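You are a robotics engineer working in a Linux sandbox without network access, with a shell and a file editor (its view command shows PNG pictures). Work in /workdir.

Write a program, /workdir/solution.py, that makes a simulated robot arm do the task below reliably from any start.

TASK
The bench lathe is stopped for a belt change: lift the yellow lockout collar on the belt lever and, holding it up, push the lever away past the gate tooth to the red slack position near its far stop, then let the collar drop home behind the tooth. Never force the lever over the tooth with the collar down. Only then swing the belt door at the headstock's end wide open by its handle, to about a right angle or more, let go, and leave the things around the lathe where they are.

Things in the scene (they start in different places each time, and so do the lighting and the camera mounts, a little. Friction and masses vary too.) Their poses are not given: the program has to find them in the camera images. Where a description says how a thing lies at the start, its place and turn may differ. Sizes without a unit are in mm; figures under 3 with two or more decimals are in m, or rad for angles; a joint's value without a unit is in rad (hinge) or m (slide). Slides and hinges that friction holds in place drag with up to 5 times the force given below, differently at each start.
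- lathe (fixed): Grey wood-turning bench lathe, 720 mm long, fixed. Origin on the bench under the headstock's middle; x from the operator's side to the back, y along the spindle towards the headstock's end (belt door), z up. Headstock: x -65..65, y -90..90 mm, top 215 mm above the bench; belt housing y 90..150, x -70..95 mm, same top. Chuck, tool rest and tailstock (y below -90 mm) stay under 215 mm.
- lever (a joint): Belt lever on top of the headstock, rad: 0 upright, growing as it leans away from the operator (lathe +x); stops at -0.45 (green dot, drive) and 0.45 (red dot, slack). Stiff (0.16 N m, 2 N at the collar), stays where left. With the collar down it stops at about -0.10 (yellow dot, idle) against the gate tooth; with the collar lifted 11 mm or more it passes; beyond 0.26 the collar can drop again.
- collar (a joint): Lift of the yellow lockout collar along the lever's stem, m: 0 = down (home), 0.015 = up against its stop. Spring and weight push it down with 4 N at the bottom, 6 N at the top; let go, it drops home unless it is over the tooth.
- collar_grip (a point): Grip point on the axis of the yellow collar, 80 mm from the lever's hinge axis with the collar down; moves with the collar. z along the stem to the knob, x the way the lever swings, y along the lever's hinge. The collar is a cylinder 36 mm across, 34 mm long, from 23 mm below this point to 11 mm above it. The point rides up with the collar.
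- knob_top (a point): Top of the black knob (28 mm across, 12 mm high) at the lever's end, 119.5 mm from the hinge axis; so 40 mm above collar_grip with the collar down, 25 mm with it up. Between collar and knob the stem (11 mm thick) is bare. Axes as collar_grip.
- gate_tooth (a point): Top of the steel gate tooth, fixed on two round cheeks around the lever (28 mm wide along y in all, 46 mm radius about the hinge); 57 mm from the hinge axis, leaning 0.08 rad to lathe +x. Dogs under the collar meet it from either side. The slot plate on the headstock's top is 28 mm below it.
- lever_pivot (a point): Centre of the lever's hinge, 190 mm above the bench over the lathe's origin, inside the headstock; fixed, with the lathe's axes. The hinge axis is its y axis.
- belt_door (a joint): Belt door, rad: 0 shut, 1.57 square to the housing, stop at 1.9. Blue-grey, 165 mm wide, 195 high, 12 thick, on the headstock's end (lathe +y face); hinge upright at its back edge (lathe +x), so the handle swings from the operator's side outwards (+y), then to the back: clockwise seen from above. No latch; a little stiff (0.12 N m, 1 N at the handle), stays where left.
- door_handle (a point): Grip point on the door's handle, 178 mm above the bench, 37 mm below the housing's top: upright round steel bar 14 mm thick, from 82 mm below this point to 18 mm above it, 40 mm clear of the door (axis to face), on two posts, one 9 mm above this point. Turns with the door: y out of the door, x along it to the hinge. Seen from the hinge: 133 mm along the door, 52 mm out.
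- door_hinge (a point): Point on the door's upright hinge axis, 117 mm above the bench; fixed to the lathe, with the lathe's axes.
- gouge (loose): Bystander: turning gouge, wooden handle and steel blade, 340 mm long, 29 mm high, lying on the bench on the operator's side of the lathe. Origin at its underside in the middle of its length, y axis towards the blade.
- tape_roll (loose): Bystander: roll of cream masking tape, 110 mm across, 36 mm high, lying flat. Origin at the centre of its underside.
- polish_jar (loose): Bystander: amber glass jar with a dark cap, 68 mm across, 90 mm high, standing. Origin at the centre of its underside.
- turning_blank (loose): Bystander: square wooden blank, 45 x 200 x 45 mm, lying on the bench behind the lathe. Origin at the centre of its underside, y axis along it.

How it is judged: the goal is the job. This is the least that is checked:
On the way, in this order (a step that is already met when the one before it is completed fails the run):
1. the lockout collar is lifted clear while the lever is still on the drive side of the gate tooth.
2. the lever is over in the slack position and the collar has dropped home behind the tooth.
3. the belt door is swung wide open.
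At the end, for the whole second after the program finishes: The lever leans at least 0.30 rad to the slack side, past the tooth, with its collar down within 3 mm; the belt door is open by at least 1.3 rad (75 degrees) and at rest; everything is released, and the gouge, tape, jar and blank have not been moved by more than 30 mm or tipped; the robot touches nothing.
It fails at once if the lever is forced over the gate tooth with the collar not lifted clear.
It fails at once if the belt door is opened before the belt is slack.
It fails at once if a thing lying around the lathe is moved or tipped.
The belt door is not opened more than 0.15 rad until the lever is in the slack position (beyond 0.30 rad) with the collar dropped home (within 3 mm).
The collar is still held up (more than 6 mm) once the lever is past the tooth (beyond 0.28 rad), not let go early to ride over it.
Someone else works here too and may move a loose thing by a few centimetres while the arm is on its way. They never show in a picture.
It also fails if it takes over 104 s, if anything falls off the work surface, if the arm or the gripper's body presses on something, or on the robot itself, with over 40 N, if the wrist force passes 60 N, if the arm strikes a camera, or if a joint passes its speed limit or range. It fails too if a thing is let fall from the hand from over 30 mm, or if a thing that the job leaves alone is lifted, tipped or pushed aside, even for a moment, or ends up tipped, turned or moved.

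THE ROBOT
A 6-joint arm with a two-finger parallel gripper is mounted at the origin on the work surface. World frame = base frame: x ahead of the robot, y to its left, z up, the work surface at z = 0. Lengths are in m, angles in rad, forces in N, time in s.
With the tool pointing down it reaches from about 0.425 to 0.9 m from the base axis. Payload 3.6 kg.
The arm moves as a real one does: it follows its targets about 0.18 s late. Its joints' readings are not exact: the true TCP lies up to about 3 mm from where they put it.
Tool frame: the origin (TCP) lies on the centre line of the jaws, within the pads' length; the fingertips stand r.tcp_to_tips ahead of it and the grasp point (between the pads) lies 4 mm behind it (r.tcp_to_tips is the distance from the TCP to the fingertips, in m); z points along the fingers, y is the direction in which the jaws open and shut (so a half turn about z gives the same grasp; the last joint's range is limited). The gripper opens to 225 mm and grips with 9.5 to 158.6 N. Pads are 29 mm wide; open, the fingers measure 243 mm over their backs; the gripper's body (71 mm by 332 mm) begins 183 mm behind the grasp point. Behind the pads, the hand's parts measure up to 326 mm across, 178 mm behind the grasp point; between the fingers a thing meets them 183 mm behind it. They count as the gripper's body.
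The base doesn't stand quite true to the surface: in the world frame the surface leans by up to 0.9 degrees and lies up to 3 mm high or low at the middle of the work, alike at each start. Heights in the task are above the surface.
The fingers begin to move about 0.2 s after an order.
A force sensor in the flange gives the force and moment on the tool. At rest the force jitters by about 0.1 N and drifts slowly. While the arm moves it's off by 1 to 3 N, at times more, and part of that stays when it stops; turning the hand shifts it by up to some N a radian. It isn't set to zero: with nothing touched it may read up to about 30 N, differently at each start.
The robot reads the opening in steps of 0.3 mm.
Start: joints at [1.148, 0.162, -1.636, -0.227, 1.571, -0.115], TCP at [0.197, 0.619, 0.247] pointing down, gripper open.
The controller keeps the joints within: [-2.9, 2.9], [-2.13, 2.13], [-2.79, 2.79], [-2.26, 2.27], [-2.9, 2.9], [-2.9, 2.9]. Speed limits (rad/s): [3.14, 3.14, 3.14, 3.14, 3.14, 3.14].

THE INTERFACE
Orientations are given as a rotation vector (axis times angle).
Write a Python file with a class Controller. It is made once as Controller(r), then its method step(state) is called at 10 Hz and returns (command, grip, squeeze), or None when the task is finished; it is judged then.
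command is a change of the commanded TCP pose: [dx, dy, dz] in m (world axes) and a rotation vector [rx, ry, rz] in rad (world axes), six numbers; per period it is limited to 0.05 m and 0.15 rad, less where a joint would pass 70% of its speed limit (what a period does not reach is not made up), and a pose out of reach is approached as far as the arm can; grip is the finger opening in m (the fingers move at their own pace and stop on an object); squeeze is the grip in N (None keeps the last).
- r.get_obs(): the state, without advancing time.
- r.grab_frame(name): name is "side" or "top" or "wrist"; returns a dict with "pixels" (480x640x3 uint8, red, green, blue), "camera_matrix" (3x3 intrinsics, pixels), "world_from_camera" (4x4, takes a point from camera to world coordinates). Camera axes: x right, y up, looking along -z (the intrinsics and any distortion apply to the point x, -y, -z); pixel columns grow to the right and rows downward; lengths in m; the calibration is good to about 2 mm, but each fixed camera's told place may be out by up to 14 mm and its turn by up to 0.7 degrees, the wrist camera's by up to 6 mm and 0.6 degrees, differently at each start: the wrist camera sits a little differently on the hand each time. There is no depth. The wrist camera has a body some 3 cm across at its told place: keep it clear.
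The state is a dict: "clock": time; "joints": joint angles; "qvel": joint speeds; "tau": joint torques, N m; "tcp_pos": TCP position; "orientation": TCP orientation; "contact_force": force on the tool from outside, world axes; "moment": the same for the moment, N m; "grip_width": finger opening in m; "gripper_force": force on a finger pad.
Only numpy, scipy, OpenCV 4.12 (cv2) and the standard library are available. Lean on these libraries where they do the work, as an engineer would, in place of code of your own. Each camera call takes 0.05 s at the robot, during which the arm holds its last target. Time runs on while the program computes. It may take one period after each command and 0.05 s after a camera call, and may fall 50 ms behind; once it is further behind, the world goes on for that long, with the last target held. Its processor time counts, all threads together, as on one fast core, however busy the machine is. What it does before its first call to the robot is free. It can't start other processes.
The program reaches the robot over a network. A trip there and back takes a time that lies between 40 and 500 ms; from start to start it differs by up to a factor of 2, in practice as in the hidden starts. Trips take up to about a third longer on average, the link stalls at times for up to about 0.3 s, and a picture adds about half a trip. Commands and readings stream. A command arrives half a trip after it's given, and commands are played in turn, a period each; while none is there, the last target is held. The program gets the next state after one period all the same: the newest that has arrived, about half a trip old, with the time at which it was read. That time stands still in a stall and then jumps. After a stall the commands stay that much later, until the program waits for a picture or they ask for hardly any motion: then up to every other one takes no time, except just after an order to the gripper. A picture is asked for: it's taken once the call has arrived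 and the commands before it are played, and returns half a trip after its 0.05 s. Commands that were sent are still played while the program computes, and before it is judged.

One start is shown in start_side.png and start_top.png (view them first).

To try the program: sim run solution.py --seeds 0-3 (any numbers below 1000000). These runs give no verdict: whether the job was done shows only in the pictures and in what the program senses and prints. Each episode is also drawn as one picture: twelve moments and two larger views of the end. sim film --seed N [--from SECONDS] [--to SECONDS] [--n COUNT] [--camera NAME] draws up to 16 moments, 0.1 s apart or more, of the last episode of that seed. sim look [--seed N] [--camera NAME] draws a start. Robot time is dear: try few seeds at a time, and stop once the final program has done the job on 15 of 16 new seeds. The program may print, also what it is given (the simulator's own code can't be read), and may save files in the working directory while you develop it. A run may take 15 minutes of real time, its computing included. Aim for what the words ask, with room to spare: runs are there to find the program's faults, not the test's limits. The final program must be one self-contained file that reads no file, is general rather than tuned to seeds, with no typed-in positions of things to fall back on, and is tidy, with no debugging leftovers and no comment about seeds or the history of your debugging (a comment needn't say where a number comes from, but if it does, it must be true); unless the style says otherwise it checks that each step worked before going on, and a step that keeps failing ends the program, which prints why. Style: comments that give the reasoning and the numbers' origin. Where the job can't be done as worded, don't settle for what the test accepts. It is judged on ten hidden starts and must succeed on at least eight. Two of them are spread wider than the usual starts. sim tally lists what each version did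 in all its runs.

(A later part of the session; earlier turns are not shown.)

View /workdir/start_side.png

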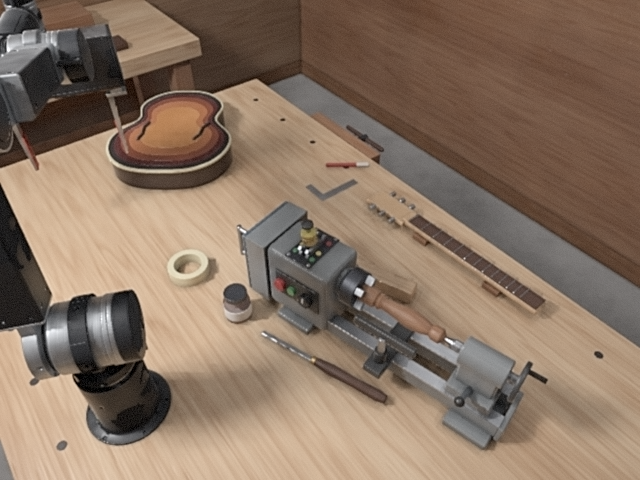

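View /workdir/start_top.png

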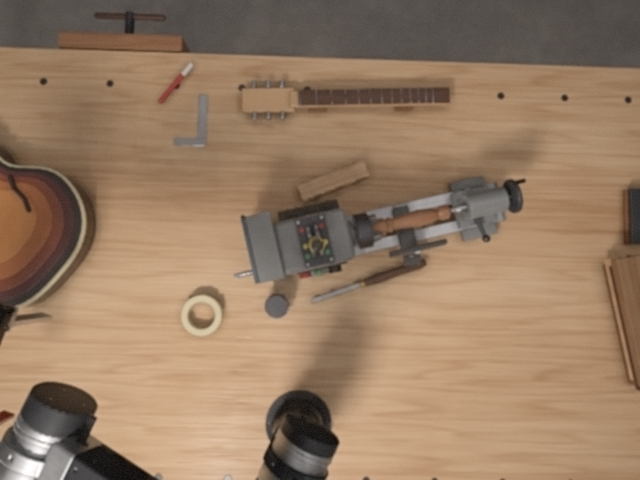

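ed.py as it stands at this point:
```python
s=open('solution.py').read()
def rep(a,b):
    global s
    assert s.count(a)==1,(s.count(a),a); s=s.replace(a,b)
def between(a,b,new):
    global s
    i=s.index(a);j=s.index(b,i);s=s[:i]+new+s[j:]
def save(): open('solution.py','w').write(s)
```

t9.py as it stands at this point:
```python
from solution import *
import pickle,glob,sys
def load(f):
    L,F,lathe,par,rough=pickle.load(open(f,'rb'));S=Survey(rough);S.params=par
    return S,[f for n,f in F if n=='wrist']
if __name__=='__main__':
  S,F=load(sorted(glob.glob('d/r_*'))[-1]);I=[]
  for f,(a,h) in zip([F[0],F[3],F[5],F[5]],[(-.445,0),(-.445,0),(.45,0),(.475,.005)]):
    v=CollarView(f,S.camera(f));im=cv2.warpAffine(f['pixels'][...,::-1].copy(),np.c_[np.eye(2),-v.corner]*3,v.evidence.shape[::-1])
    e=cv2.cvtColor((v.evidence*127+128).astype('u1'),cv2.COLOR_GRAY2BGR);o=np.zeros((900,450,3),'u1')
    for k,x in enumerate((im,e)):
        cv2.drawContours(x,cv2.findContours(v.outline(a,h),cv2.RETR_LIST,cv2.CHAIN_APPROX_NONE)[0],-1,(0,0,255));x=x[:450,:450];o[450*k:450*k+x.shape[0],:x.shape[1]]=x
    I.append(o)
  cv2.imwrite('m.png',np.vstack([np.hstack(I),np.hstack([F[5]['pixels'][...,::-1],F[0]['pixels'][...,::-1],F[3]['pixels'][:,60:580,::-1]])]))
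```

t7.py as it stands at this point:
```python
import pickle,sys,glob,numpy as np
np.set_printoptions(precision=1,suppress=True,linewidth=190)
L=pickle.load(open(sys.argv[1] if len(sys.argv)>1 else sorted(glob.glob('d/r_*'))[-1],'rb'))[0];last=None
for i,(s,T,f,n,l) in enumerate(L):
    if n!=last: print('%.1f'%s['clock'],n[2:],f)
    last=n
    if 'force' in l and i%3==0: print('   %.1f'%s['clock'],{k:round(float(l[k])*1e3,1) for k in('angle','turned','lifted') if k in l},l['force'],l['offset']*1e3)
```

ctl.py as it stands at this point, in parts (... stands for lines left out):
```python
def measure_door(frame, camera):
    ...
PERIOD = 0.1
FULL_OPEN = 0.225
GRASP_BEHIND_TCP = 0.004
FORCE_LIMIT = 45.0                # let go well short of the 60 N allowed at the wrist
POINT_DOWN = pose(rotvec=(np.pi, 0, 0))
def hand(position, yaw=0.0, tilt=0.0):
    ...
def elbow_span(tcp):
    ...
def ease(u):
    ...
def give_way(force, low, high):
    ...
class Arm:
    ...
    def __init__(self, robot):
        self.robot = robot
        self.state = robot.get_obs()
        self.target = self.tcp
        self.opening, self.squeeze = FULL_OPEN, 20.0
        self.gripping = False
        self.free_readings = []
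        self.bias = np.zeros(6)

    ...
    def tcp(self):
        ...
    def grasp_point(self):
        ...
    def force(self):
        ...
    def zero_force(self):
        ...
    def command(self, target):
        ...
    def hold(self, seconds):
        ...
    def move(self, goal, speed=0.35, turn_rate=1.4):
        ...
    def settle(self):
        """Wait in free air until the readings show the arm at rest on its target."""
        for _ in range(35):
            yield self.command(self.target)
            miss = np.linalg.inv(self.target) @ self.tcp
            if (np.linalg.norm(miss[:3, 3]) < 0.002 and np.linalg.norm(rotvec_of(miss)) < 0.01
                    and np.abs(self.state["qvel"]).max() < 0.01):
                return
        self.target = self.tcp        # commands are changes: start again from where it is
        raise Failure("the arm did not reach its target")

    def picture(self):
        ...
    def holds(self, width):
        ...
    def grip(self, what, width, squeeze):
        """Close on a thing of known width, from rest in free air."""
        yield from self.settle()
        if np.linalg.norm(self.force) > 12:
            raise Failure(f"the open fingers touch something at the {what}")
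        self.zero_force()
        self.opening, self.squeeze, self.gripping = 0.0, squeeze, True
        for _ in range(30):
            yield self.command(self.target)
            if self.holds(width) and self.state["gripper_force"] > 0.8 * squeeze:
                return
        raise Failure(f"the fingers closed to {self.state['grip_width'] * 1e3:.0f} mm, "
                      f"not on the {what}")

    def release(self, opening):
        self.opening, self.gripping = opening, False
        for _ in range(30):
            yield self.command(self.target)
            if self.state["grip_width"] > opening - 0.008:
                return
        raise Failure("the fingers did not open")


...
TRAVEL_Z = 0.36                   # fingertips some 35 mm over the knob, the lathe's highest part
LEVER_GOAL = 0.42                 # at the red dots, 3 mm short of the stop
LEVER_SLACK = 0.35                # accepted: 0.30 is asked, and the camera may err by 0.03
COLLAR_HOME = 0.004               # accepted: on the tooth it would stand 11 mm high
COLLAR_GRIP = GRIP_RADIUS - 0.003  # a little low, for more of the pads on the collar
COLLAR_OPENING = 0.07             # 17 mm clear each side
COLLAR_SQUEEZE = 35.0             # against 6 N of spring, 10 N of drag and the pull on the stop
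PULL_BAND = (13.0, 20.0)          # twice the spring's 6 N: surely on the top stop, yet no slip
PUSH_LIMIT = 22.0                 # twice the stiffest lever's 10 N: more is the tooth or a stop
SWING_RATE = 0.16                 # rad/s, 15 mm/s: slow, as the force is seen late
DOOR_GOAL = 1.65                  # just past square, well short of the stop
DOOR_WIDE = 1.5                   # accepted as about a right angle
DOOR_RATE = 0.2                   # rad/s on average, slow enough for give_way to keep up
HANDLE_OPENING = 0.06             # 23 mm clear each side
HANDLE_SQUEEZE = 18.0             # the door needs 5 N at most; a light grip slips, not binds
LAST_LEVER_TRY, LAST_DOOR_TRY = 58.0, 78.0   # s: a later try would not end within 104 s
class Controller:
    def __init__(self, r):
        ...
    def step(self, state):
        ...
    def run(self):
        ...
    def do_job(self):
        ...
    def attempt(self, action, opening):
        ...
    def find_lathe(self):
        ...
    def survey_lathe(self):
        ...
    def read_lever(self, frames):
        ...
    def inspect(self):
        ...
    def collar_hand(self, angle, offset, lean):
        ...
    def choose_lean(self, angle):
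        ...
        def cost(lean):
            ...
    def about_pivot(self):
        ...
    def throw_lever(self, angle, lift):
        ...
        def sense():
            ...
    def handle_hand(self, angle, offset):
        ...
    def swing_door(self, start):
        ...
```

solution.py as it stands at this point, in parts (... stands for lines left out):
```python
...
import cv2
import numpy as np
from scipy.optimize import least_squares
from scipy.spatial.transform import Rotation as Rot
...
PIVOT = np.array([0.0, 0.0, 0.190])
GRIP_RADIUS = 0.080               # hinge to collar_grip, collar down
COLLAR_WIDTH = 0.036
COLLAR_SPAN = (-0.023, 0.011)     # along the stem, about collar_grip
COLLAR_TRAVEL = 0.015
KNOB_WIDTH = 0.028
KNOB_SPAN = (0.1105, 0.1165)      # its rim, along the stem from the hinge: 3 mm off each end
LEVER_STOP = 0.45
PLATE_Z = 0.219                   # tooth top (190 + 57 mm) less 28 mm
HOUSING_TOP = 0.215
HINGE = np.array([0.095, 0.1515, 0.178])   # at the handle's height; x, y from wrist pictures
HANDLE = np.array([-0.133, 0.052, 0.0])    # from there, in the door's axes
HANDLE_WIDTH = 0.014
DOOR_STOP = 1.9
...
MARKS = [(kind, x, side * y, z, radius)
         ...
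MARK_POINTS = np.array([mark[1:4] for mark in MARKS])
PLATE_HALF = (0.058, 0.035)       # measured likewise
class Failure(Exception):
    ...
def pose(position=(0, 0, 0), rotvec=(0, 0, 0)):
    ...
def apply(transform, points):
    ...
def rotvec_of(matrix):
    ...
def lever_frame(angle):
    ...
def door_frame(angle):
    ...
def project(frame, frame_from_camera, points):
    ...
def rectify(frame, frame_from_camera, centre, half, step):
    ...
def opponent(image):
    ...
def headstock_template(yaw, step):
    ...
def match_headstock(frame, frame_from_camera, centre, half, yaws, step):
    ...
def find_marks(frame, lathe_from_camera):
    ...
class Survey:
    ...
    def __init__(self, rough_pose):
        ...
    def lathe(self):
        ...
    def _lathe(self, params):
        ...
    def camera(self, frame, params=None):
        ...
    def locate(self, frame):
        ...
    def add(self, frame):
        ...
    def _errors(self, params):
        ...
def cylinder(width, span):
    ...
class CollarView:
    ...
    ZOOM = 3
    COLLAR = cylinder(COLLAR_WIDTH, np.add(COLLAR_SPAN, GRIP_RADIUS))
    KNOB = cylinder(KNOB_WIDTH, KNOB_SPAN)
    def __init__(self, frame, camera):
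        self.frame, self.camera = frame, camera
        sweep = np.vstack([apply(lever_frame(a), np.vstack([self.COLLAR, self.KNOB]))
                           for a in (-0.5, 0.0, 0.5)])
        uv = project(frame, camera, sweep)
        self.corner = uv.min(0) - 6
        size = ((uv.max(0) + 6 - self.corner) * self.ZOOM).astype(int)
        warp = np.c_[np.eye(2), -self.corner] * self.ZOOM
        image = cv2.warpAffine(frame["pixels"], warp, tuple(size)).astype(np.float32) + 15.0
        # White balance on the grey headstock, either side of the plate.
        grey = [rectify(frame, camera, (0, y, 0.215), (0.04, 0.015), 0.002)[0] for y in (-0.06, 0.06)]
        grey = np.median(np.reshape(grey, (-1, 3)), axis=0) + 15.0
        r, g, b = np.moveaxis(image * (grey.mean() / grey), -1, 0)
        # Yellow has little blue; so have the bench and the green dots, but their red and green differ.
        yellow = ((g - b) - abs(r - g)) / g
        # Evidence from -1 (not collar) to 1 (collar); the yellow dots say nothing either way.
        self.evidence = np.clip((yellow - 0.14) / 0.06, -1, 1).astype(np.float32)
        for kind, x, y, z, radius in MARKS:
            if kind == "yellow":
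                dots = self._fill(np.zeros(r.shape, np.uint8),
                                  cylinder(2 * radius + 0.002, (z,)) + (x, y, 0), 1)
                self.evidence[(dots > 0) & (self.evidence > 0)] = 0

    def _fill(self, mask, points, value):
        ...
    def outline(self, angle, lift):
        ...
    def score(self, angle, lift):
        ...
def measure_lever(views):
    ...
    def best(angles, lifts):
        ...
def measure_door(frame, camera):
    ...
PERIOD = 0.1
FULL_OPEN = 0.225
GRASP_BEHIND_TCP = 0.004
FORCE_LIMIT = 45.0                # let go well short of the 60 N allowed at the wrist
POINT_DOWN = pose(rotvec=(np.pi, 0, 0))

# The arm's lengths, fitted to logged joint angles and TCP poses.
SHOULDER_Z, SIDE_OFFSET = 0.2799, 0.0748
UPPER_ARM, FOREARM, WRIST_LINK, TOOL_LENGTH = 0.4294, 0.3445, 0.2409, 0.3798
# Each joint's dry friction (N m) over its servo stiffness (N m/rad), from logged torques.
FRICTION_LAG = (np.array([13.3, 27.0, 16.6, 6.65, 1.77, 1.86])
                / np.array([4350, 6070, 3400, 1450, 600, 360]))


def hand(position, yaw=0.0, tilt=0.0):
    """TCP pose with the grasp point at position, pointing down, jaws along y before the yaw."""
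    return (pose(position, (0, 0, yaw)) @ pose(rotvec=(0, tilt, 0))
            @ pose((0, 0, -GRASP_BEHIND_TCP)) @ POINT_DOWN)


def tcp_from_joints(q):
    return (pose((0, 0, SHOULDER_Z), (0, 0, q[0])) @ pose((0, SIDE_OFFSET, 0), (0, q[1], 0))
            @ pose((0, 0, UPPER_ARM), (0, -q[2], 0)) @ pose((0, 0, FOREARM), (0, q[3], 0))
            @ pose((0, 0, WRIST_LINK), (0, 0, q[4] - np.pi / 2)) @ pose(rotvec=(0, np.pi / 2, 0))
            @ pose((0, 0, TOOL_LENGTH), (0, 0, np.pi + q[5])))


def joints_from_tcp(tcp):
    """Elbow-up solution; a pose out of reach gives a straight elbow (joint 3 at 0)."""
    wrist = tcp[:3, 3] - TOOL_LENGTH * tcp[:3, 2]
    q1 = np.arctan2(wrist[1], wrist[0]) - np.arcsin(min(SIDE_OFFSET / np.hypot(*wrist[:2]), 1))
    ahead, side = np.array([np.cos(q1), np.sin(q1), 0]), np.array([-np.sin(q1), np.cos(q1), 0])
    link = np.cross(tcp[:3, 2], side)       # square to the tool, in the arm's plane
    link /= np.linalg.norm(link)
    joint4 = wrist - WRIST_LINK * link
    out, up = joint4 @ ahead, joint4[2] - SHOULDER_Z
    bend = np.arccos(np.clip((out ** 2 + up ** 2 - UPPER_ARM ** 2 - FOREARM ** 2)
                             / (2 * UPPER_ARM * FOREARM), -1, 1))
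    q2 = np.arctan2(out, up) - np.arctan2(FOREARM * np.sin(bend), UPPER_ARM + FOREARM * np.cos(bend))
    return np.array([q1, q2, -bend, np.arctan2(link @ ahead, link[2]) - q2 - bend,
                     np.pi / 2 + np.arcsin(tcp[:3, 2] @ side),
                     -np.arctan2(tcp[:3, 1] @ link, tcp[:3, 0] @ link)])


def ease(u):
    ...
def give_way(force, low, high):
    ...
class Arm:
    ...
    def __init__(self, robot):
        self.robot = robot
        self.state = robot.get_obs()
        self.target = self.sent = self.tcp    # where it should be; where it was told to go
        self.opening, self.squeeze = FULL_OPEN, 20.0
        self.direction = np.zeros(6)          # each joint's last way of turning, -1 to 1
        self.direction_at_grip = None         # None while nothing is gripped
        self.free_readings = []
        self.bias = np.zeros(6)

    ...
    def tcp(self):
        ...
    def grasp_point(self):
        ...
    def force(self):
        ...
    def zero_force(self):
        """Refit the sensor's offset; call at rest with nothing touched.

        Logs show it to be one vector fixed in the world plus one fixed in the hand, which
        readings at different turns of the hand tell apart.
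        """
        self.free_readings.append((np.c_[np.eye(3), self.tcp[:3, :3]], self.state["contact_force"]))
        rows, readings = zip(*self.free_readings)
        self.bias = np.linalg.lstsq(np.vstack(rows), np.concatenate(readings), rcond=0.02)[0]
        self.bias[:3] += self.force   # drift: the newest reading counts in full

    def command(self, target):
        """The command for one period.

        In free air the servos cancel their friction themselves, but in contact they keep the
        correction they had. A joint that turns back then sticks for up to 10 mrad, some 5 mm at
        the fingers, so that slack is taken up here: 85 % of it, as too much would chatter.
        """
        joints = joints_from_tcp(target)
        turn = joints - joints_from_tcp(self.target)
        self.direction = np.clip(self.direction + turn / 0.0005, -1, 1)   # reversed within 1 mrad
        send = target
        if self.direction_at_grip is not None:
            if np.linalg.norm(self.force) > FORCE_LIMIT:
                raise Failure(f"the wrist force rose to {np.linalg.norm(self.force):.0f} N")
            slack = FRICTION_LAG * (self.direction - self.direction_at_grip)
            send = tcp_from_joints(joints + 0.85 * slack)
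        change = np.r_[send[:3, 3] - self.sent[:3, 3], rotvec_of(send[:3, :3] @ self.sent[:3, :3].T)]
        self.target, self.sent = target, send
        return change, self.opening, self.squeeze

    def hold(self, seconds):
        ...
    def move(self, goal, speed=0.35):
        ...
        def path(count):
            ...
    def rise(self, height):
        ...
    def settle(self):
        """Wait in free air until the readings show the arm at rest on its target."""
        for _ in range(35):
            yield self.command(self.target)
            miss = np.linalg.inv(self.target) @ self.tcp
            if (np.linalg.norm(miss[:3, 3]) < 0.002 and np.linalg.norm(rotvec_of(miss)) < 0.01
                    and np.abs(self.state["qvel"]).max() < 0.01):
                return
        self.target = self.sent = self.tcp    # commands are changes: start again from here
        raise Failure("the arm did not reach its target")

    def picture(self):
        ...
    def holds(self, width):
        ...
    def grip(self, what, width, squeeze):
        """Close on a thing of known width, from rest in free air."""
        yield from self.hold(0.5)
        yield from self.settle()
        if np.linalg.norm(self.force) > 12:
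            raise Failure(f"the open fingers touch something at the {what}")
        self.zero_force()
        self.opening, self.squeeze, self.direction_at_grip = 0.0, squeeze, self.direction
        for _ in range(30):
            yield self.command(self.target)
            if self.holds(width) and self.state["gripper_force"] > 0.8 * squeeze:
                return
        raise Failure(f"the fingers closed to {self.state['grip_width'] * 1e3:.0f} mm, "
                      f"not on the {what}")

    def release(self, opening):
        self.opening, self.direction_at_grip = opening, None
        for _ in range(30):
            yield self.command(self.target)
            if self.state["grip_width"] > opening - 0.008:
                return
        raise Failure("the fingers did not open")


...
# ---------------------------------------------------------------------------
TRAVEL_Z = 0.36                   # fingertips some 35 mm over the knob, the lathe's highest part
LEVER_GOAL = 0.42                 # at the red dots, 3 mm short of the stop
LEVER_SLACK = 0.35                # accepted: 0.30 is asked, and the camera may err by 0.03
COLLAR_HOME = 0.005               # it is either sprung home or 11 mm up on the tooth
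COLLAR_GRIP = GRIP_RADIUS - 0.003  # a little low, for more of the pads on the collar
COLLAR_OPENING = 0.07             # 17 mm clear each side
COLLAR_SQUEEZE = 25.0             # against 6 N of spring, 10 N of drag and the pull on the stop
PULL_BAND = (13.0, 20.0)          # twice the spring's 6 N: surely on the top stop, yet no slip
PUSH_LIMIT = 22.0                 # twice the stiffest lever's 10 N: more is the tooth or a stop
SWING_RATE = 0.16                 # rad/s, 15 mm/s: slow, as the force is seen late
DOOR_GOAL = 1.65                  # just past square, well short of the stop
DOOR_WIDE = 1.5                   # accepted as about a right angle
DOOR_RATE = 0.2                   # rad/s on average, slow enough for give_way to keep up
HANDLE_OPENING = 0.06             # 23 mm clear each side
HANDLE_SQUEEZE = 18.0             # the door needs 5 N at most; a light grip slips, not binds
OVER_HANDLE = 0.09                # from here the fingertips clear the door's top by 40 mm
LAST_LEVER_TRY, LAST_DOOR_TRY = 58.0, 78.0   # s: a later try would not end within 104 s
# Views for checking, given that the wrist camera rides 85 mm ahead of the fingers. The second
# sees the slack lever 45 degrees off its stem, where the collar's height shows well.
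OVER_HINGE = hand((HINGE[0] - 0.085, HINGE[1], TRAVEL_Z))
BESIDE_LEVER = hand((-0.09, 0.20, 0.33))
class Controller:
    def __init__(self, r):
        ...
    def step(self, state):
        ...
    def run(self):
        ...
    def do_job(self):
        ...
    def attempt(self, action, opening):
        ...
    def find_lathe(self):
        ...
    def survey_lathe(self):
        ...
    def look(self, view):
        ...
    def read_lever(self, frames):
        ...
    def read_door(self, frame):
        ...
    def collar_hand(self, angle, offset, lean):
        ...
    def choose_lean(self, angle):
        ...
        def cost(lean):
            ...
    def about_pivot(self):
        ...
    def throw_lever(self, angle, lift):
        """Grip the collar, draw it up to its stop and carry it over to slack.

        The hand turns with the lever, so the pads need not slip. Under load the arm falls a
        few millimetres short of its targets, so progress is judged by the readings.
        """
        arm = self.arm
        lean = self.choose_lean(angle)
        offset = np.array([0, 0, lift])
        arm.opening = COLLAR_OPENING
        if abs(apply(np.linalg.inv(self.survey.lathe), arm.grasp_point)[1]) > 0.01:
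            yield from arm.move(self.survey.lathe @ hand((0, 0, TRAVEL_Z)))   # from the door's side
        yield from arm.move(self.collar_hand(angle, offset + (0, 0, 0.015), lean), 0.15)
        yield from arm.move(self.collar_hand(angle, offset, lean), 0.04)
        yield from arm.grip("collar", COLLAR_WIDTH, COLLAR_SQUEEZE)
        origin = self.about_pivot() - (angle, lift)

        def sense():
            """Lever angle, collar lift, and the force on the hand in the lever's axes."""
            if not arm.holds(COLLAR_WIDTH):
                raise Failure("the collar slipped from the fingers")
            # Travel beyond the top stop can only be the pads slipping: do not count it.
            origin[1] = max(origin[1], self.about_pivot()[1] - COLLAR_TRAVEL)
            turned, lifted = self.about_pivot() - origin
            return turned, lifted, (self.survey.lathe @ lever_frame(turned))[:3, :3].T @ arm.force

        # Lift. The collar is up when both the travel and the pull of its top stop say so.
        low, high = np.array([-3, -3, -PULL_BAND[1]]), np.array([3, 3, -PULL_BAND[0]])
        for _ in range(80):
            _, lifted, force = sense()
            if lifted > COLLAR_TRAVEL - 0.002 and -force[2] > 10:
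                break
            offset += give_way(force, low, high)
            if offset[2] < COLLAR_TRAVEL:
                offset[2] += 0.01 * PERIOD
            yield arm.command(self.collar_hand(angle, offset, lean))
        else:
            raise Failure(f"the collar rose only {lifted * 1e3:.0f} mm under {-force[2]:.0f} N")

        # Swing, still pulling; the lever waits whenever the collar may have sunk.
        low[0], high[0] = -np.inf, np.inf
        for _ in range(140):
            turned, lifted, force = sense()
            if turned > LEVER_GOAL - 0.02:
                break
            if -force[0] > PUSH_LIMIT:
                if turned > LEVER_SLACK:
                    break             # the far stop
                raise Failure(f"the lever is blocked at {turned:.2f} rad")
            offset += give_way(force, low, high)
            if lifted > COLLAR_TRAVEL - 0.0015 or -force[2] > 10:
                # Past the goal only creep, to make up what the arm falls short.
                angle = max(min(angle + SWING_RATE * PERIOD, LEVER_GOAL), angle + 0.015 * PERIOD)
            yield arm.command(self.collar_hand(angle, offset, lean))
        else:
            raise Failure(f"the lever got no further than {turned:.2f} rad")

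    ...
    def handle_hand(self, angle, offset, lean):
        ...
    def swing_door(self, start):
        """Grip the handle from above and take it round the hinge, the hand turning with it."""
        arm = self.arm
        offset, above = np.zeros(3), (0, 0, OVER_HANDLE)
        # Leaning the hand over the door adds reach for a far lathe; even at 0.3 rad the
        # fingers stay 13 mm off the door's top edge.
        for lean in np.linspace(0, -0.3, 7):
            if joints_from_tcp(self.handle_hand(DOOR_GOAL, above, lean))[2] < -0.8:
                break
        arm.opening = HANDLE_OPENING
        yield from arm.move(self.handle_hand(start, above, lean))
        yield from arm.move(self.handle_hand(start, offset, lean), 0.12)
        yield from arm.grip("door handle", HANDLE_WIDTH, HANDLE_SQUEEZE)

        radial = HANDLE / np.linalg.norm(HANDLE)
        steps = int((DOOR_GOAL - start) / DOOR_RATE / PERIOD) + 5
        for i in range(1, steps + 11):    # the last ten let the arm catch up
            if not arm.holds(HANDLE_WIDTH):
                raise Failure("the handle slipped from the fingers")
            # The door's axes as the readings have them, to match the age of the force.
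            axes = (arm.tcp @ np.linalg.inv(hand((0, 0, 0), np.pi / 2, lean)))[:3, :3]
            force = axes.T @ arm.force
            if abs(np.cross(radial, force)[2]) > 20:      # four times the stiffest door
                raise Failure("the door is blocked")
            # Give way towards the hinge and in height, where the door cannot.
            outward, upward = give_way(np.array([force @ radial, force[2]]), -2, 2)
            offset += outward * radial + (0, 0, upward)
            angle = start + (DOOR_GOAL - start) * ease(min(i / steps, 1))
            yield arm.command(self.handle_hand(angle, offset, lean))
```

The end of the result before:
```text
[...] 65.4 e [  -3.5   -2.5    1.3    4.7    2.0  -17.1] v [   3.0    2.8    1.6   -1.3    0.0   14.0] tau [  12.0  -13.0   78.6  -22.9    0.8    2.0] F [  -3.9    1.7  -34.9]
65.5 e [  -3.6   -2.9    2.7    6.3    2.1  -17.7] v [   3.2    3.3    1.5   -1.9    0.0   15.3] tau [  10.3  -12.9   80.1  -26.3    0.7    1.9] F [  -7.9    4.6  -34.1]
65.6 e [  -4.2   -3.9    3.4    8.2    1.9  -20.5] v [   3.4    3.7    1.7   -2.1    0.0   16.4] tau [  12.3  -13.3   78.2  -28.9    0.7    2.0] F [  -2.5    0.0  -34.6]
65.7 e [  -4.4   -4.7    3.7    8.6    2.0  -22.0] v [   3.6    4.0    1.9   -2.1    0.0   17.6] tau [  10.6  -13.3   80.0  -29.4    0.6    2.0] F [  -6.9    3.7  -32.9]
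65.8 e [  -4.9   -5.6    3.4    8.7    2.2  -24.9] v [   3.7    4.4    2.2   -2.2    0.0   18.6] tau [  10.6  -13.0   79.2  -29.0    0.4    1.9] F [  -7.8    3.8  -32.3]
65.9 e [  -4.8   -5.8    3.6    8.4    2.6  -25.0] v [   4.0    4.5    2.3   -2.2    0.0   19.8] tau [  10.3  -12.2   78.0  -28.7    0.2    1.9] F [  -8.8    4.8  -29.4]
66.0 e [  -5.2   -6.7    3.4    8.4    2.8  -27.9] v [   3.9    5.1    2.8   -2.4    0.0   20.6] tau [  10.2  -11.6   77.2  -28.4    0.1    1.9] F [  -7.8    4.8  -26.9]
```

```bash
cd /workdir; python3 - <<'E'
from ed import *
between("# Each joint's dry friction","\n\ndef hand","")
between("def tcp_from_joints","def joints_from_tcp","")
between("        self.target = self.sent = self.tcp    # where","        self.free_readings",'''        self.target = self.tcp
        self.opening, self.squeeze = FULL_OPEN, 20.0
        self.gripping = False
''')
between("    def command(self","    def hold(",'''    def command(self, target):
        if self.gripping and np.linalg.norm(self.force) > FORCE_LIMIT:
            raise Failure(f"the wrist force rose to {np.linalg.norm(self.force):.0f} N")
        change = np.r_[target[:3, 3] - self.target[:3, 3],
                       rotvec_of(target[:3, :3] @ self.target[:3, :3].T)]
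        self.target = target
        return change, self.opening, self.squeeze

''')
rep("self.target = self.sent = self.tcp    # commands","self.target = self.tcp        # commands")
rep("self.direction_at_grip = 0.0, squeeze, self.direction","self.gripping = 0.0, squeeze, True")
rep("self.direction_at_grip = opening, None","self.gripping = opening, False")
between("COLLAR_SQUEEZE =","PUSH_LIMIT",'''# The pads slip at about twice the squeeze (measured). A joint that turns back in contact sticks
# and throws the hand some 4 mm off its path; light grips turn that into slip instead of force.
COLLAR_SQUEEZE = 17.0             # the load is 12 N at most: 6 N of spring, 10 N of drag
PULL_BAND = (12.0, 24.0)          # at least twice the spring's 6 N: surely on the top stop
''')
rep("HANDLE_SQUEEZE = 18.0             # the door needs 5 N at most; a light grip slips, not binds","HANDLE_SQUEEZE = 12.0             # the door needs 5 N at most")
rep('''        yield from arm.move(self.collar_hand(angle, offset, lean), 0.04)
''','''        # Coming up to the grip from below sets the joints turning the way of the lift, so
        # that none sticks in it. The fingertips stay 9 mm or more over the plate.
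        yield from arm.move(self.collar_hand(angle, offset - (0, 0, 0.008), lean), 0.06)
        yield from arm.hold(0.3)
        yield from arm.move(self.collar_hand(angle, offset, lean), 0.02)
''')
rep('''        for _ in range(140):
            turned''','''        for i in range(140):
            turned''')
between("                # Past the goal only creep",'            yield arm.command(self.collar_hand(angle, offset, lean))\n        else:\n            raise Failure(f"the lever got','''                # A soft start, as joints turn back here; past the goal only a creep, to make
                # up what the arm falls short.
                rate = SWING_RATE * min((i + 1) / 15, 1)
                angle = max(min(angle + rate * PERIOD, LEVER_GOAL), angle + 0.015 * PERIOD)
''')
rep('''        yield from arm.move(self.handle_hand(start, above, lean))
        yield from arm.move(self.handle_hand(start, offset, lean), 0.12)
''','''        # As at the collar, the last 5 mm before the grip go the way the work will.
        behind = start - 0.035
        yield from arm.move(self.handle_hand(behind, above, lean))
        yield from arm.move(self.handle_hand(behind, offset, lean), 0.12)
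        yield from arm.move(self.handle_hand(start, offset, lean), 0.02)
''')
rep("stay 13 mm off","stay 8 mm off")
save()
E
cat > t11.py <<'E'
from solution import *
from t9 import load
import glob,sys
S,F=load(sorted(glob.glob('d/r_*'))[int(sys.argv[1])]);I=[]
for grp in eval(sys.argv[2]):
  V=[CollarView(F[k],S.camera(F[k])) for k in grp];a,h,q=measure_lever(V);print(a,h,q)
  for v in V:
    im=cv2.warpAffine(v.frame['pixels'][...,::-1].copy(),np.c_[np.eye(2),-v.corner]*3,v.evidence.shape[::-1])
    e=cv2.cvtColor((v.evidence*127+128).astype('u1'),cv2.COLOR_GRAY2BGR);o=np.zeros((1000,330,3),'u1')
    for k,x in enumerate((im,e)):
        cv2.drawContours(x,cv2.findContours(v.outline(a,h),cv2.RETR_LIST,cv2.CHAIN_APPROX_NONE)[0],-1,(0,0,255));x=x[:500,:330];o[500*k:500*k+x.shape[0],:x.shape[1]]=x
    I.append(o)
cv2.imwrite('m.png',np.hstack(I))
E
python3 t11.py -1 "[(5,6),(7,8),(9,10)]"
```

View /workdir/m.png

```text
-0.395 0.0005 0.7046090672125811
-0.06666666666666685 0.015 0.29253755532370745
0.4349999999999995 0.002 0.6643948878252801
```

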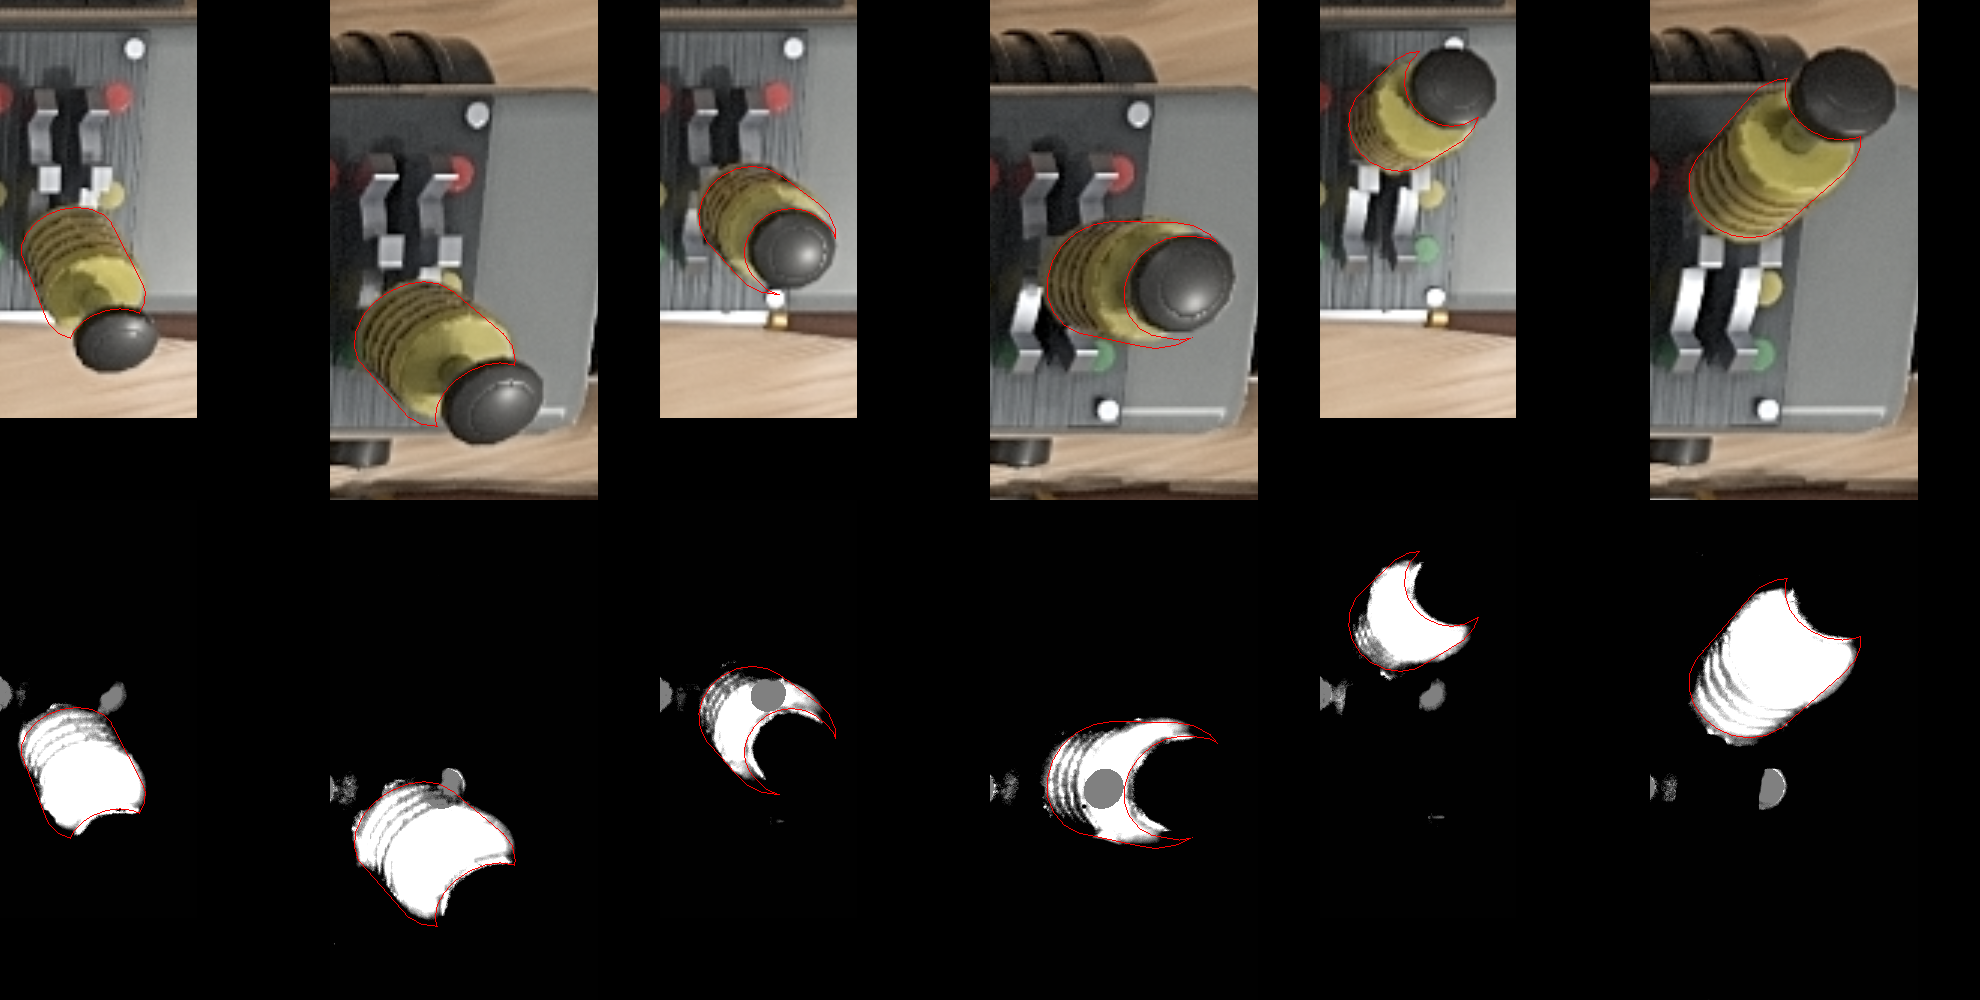

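```bash
cd /workdir; python3 - <<'E'
from ed import *
rep('''        # Evidence from -1''','''        yellow = cv2.morphologyEx(cv2.GaussianBlur(yellow, (0, 0), 1.0), cv2.MORPH_CLOSE,
                                  np.ones((9, 9), np.uint8))     # bridges the collar's dark ribs
        # Evidence from -1''')
rep('''        offset = np.array([0, 0, lift])
''','''        lift = 0.0 if lift < COLLAR_HOME else lift    # only on a retry can it rest on the tooth
        offset = np.array([0, 0, lift])
''')
save()
E
python3 t11.py -1 "[(0,1,2,3,4),(5,6),(7,8),(9,10)]"; cat solution.py dbg.py > dev.py; sim run dev.py --seeds 8; python3 t7.py | sed -n '/grip/,$p'
```

```text
-0.43166666666666664 -0.001 0.7259622636297419
-0.395 -0.0005 0.7562270541006121
-0.06666666666666685 0.0145 0.38135491926710036
0.4349999999999995 0.002 0.7086606787374468
seed 8: ran (58.36 s, 1.68 s of it while the program computed)
  peaks (forces smoothed over 0.04 s; joint_speed as a share of its limit): {'wrist_N': 33.19, 'joint_speed': 0.44}
  printed:
     t 18.4 lever [-427.   -0.  730.] rms 0.22 [4, 5, 6, 4, 6] [-0.1  7.8 -1.8  5.1  6.4 35.1  3.5  0.9  0.6  3.7  4.   0.1] door 
     t 37.0 lever [458.  -0. 717.] rms 0.24 [4, 5, 6, 4, 6, 5, 6] [-0.   7.7 -1.6  5.4  8.9 27.5  5.1  1.4 -0.3  2.5  7.9 -6.9] door 
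    Done: lever at 0.46 rad, collar 0.0 mm, door at 1.63 rad.
    d/r_1799224027249.pk lathe 0.450 -0.161 yaw -0.21
     lean 0.25 swing from -0.432 to 0.394 n 66 lift over tooth [14.9 15. ] F [ -7.   -9.4 -32.7] [ 5.2  5.  -9.4]
     door F [ -8.6  -7.3 -10.1] [13.9  2.6  5.4] off [ 1.6 -0.6 -1.1]
seed 8 drawn, picture: /workdir/pics/film_6_8.png
1 run
21.1 ['attempt', 'throw_lever', 'grip', 'hold'] [-0.2 -0.5 -0.9]
21.6 ['attempt', 'throw_lever', 'grip', 'settle'] [-0.8 -0.2 -0.6]
21.7 ['attempt', 'throw_lever', 'grip'] [0. 0. 0.]
22.6 ['attempt', 'throw_lever'] [0.1 0.3 0.5]
   22.7 {'angle': -426.7, 'lifted': -0.0} [0.2 0.1 0.5] [0.  0.  2.6]
   23.0 {'angle': -426.7, 'lifted': -0.0} [0.2 0.6 0.3] [0.  0.  6.5]
   23.3 {'angle': -426.7, 'lifted': 2.8} [ 3.2  0.3 -4.7] [ 0.   0.  10.1]
   23.6 {'angle': -426.7, 'lifted': 6.7} [ 3.8 -0.5 -5.2] [ 0.1  0.  13.6]
   23.9 {'angle': -426.7, 'lifted': 10.3} [ 4.1 -0.7 -5.8] [ 0.1  0.  16.1]
   24.2 {'angle': -426.7, 'lifted': 13.7} [ 4.2 -0.7 -6.1] [ 0.2  0.  16.5]
   24.5 {'angle': -423.0, 'turned': -435.7, 'lifted': 15.0} [  5.2  -4.2 -16.9] [ 0.3 -0.  16.7]
   24.8 {'angle': -410.2, 'turned': -441.2, 'lifted': 15.0} [  5.   -5.9 -21.5] [ 0.3 -0.2 16.7]
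   25.1 {'angle': -387.8, 'turned': -445.2, 'lifted': 15.0} [  0.6  -9.4 -32.7] [ 0.3 -0.6 16.3]
   25.4 {'angle': -355.8, 'turned': -437.5, 'lifted': 14.9} [ -4.7  -1.6 -27. ] [ 0.3 -0.7 15.9]
   25.7 {'angle': -314.2, 'turned': -410.6, 'lifted': 14.9} [ -5.6   1.8 -21.2] [ 0.3 -0.7 15.9]
   26.0 {'angle': -266.2, 'turned': -348.6, 'lifted': 14.8} [ -6.    5.  -11.1] [ 0.3 -0.6 15.9]
   26.3 {'angle': -218.2, 'turned': -306.3, 'lifted': 14.8} [ -5.9   4.3 -10.4] [ 0.3 -0.4 16.1]
   26.6 {'angle': -170.2, 'turned': -279.3, 'lifted': 14.8} [ -6.7   4.4 -10.3] [ 0.3 -0.3 16.2]
   26.9 {'angle': -122.2, 'turned': -233.3, 'lifted': 14.8} [ -6.6   3.5 -10.1] [ 0.3 -0.3 16.4]
   27.2 {'angle': -74.2, 'turned': -186.5, 'lifted': 14.8} [-5.4  3.  -9.8] [ 0.3 -0.3 16.5]
   27.5 {'angle': -26.2, 'turned': -140.9, 'lifted': 14.9} [-5.2  2.1 -9.4] [ 0.3 -0.3 16.7]
   27.8 {'angle': 21.8, 'turned': -94.0, 'lifted': 14.9} [ -4.7   1.5 -10.7] [ 0.3 -0.3 16.8]
   28.1 {'angle': 69.8, 'turned': -47.6, 'lifted': 14.9} [ -5.6  -0.2 -12.4] [ 0.3 -0.3 16.9]
   28.4 {'angle': 117.8, 'turned': 0.5, 'lifted': 15.0} [ -4.7  -1.2 -16.3] [ 0.3 -0.3 16.9]
   28.7 {'angle': 165.8, 'turned': 47.8, 'lifted': 15.0} [ -4.7  -1.9 -16.7] [ 0.3 -0.3 16.9]
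   29.0 {'angle': 213.8, 'turned': 95.6, 'lifted': 15.0} [ -3.7  -2.  -16.5] [ 0.3 -0.3 16.9]
   29.3 {'angle': 261.8, 'turned': 142.4, 'lifted': 15.0} [ -4.3  -1.6 -17. ] [ 0.3 -0.3 16.9]
   29.6 {'angle': 309.8, 'turned': 191.7, 'lifted': 15.0} [ -4.   -2.2 -17.3] [ 0.3 -0.3 16.9]
   29.9 {'angle': 357.8, 'turned': 237.4, 'lifted': 15.0} [ -4.3  -2.1 -17.1] [ 0.3 -0.3 16.9]
   30.2 {'angle': 405.8, 'turned': 289.4, 'lifted': 15.0} [ -4.1  -2.3 -17.4] [ 0.3 -0.3 16.9]
   30.5 {'angle': 423.0, 'turned': 337.2, 'lifted': 15.0} [ -4.2  -2.1 -18.3] [ 0.3 -0.3 16.9]
   30.8 {'angle': 427.5, 'turned': 383.9, 'lifted': 15.0} [ -4.1  -1.8 -19.1] [ 0.3 -0.3 16.9]
31.0 ['attempt', 'release'] [-10.1   0.2 -13.3]
31.9 ['move'] [ 0.4 -0.6  0.5]
33.0 ['look', 'move'] [ 1.8 -0.2  2.1]
33.9 ['look', 'picture', 'hold'] [ 0.7 -1.6  0.7]
34.5 ['look', 'move'] [0. 0. 0.]
35.9 ['look', 'picture', 'hold'] [ 1.9 -1.6  0.1]
36.5 ['attempt', 'swing_door', 'move'] [ 0.  0. -0.]
41.0 ['attempt', 'swing_door', 'grip', 'hold'] [-0.   0.4 -0.4]
41.5 ['attempt', 'swing_door', 'grip', 'settle'] [ 0.3  0.4 -0.6]
41.9 ['attempt', 'swing_door', 'grip'] [0. 0. 0.]
43.0 ['attempt', 'swing_door'] [-0.3 -0.6  0.1]
   43.2 {'angle': 5.8} [-0.2 -0.6 -0.2] [0. 0. 0.]
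   43.5 {'angle': 22.5} [-0.4 -0.5 -0. ] [0. 0. 0.]
   43.8 {'angle': 49.3} [-0.3 -1.1  0.5] [0. 0. 0.]
   44.1 {'angle': 85.5} [-1.  -0.7  0.7] [0. 0. 0.]
   44.4 {'angle': 130.2} [-0.3 -1.  -0.5] [0. 0. 0.]
   44.7 {'angle': 182.7} [ 1.6 -1.4 -0.4] [0. 0. 0.]
   45.0 {'angle': 242.0} [ 2.8 -3.  -1.5] [ 0.1 -0.   0. ]
   45.3 {'angle': 307.4} [ 4.8 -2.9 -3.2] [ 0.3 -0.1 -0.1]
   45.6 {'angle': 378.1} [ 4.6 -2.8 -2.1] [ 0.5 -0.2 -0.1]
   45.9 {'angle': 453.3} [ 3.5 -2.1  0.1] [ 0.7 -0.3 -0.1]
   46.2 {'angle': 532.1} [ 0.9 -0.8  2.1] [ 0.7 -0.3 -0.1]
   46.5 {'angle': 613.8} [-1.6 -0.5  4.4] [ 0.7 -0.3  0. ]
   46.8 {'angle': 697.4} [-2.2 -1.1  4. ] [ 0.7 -0.3  0.2]
   47.1 {'angle': 782.3} [ 0.2 -0.7  5.4] [ 0.7 -0.3  0.4]
   47.4 {'angle': 867.7} [ 2.  -1.8  2.4] [ 0.7 -0.3  0.5]
   47.7 {'angle': 952.6} [ 4.8 -3.1 -1.6] [ 0.9 -0.4  0.5]
   48.0 {'angle': 1036.2} [ 5.4 -3.4 -2.9] [ 1.2 -0.5  0.5]
   48.3 {'angle': 1117.9} [ 4.5 -3.4 -5.8] [ 1.4 -0.6  0.3]
   48.6 {'angle': 1196.7} [ 8.  -4.7 -9.2] [ 1.8 -0.7 -0.1]
   48.9 {'angle': 1271.9} [13.9 -7.3 -6.8] [ 2.5 -1.  -0.6]
   49.2 {'angle': 1342.6} [12.6 -6.6 -4.2] [ 3.3 -1.3 -0.8]
   49.5 {'angle': 1408.0} [ 8.1 -3.9 -3.3] [ 3.9 -1.5 -1. ]
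   49.8 {'angle': 1467.3} [ 1.9 -1.9 -1.9] [ 4.1 -1.6 -1. ]
   50.1 {'angle': 1519.8} [-7.1  2.5 -2.9] [ 3.8 -1.5 -1.1]
   50.4 {'angle': 1564.5} [-8.6  2.6 -2.4] [ 3.4 -1.3 -1.1]
   50.7 {'angle': 1600.7} [-6.6  1.2 -2.9] [ 3.  -1.2 -1.2]
   51.0 {'angle': 1627.5} [-4.4  0.4 -0.4] [ 2.8 -1.1 -1.2]
   51.3 {'angle': 1644.2} [-6.2  1.8  1.5] [ 2.5 -1.  -1.2]
   51.6 {'angle': 1650.0} [-5.4  0.8  0.8] [ 2.3 -0.9 -1.2]
   51.9 {'angle': 1650.0} [-4.5  1.   2.1] [ 2.1 -0.8 -1.2]
   52.2 {'angle': 1650.0} [-5.1  1.   2.9] [ 1.9 -0.7 -1.2]
   52.5 {'angle': 1650.0} [-4.9  0.7  3.4] [ 1.7 -0.7 -1.1]
52.7 ['attempt', 'release'] [2.1 4.8 3.6]
53.6 ['rise', 'move'] [ 0.  -0.1 -0. ]
54.4 ['look', 'move'] [ 0.2  0.7 -2.1]
55.6 ['look', 'picture', 'hold'] [ 0.5 -1.3  1.4]
56.2 [] [0. 0. 0.]
```

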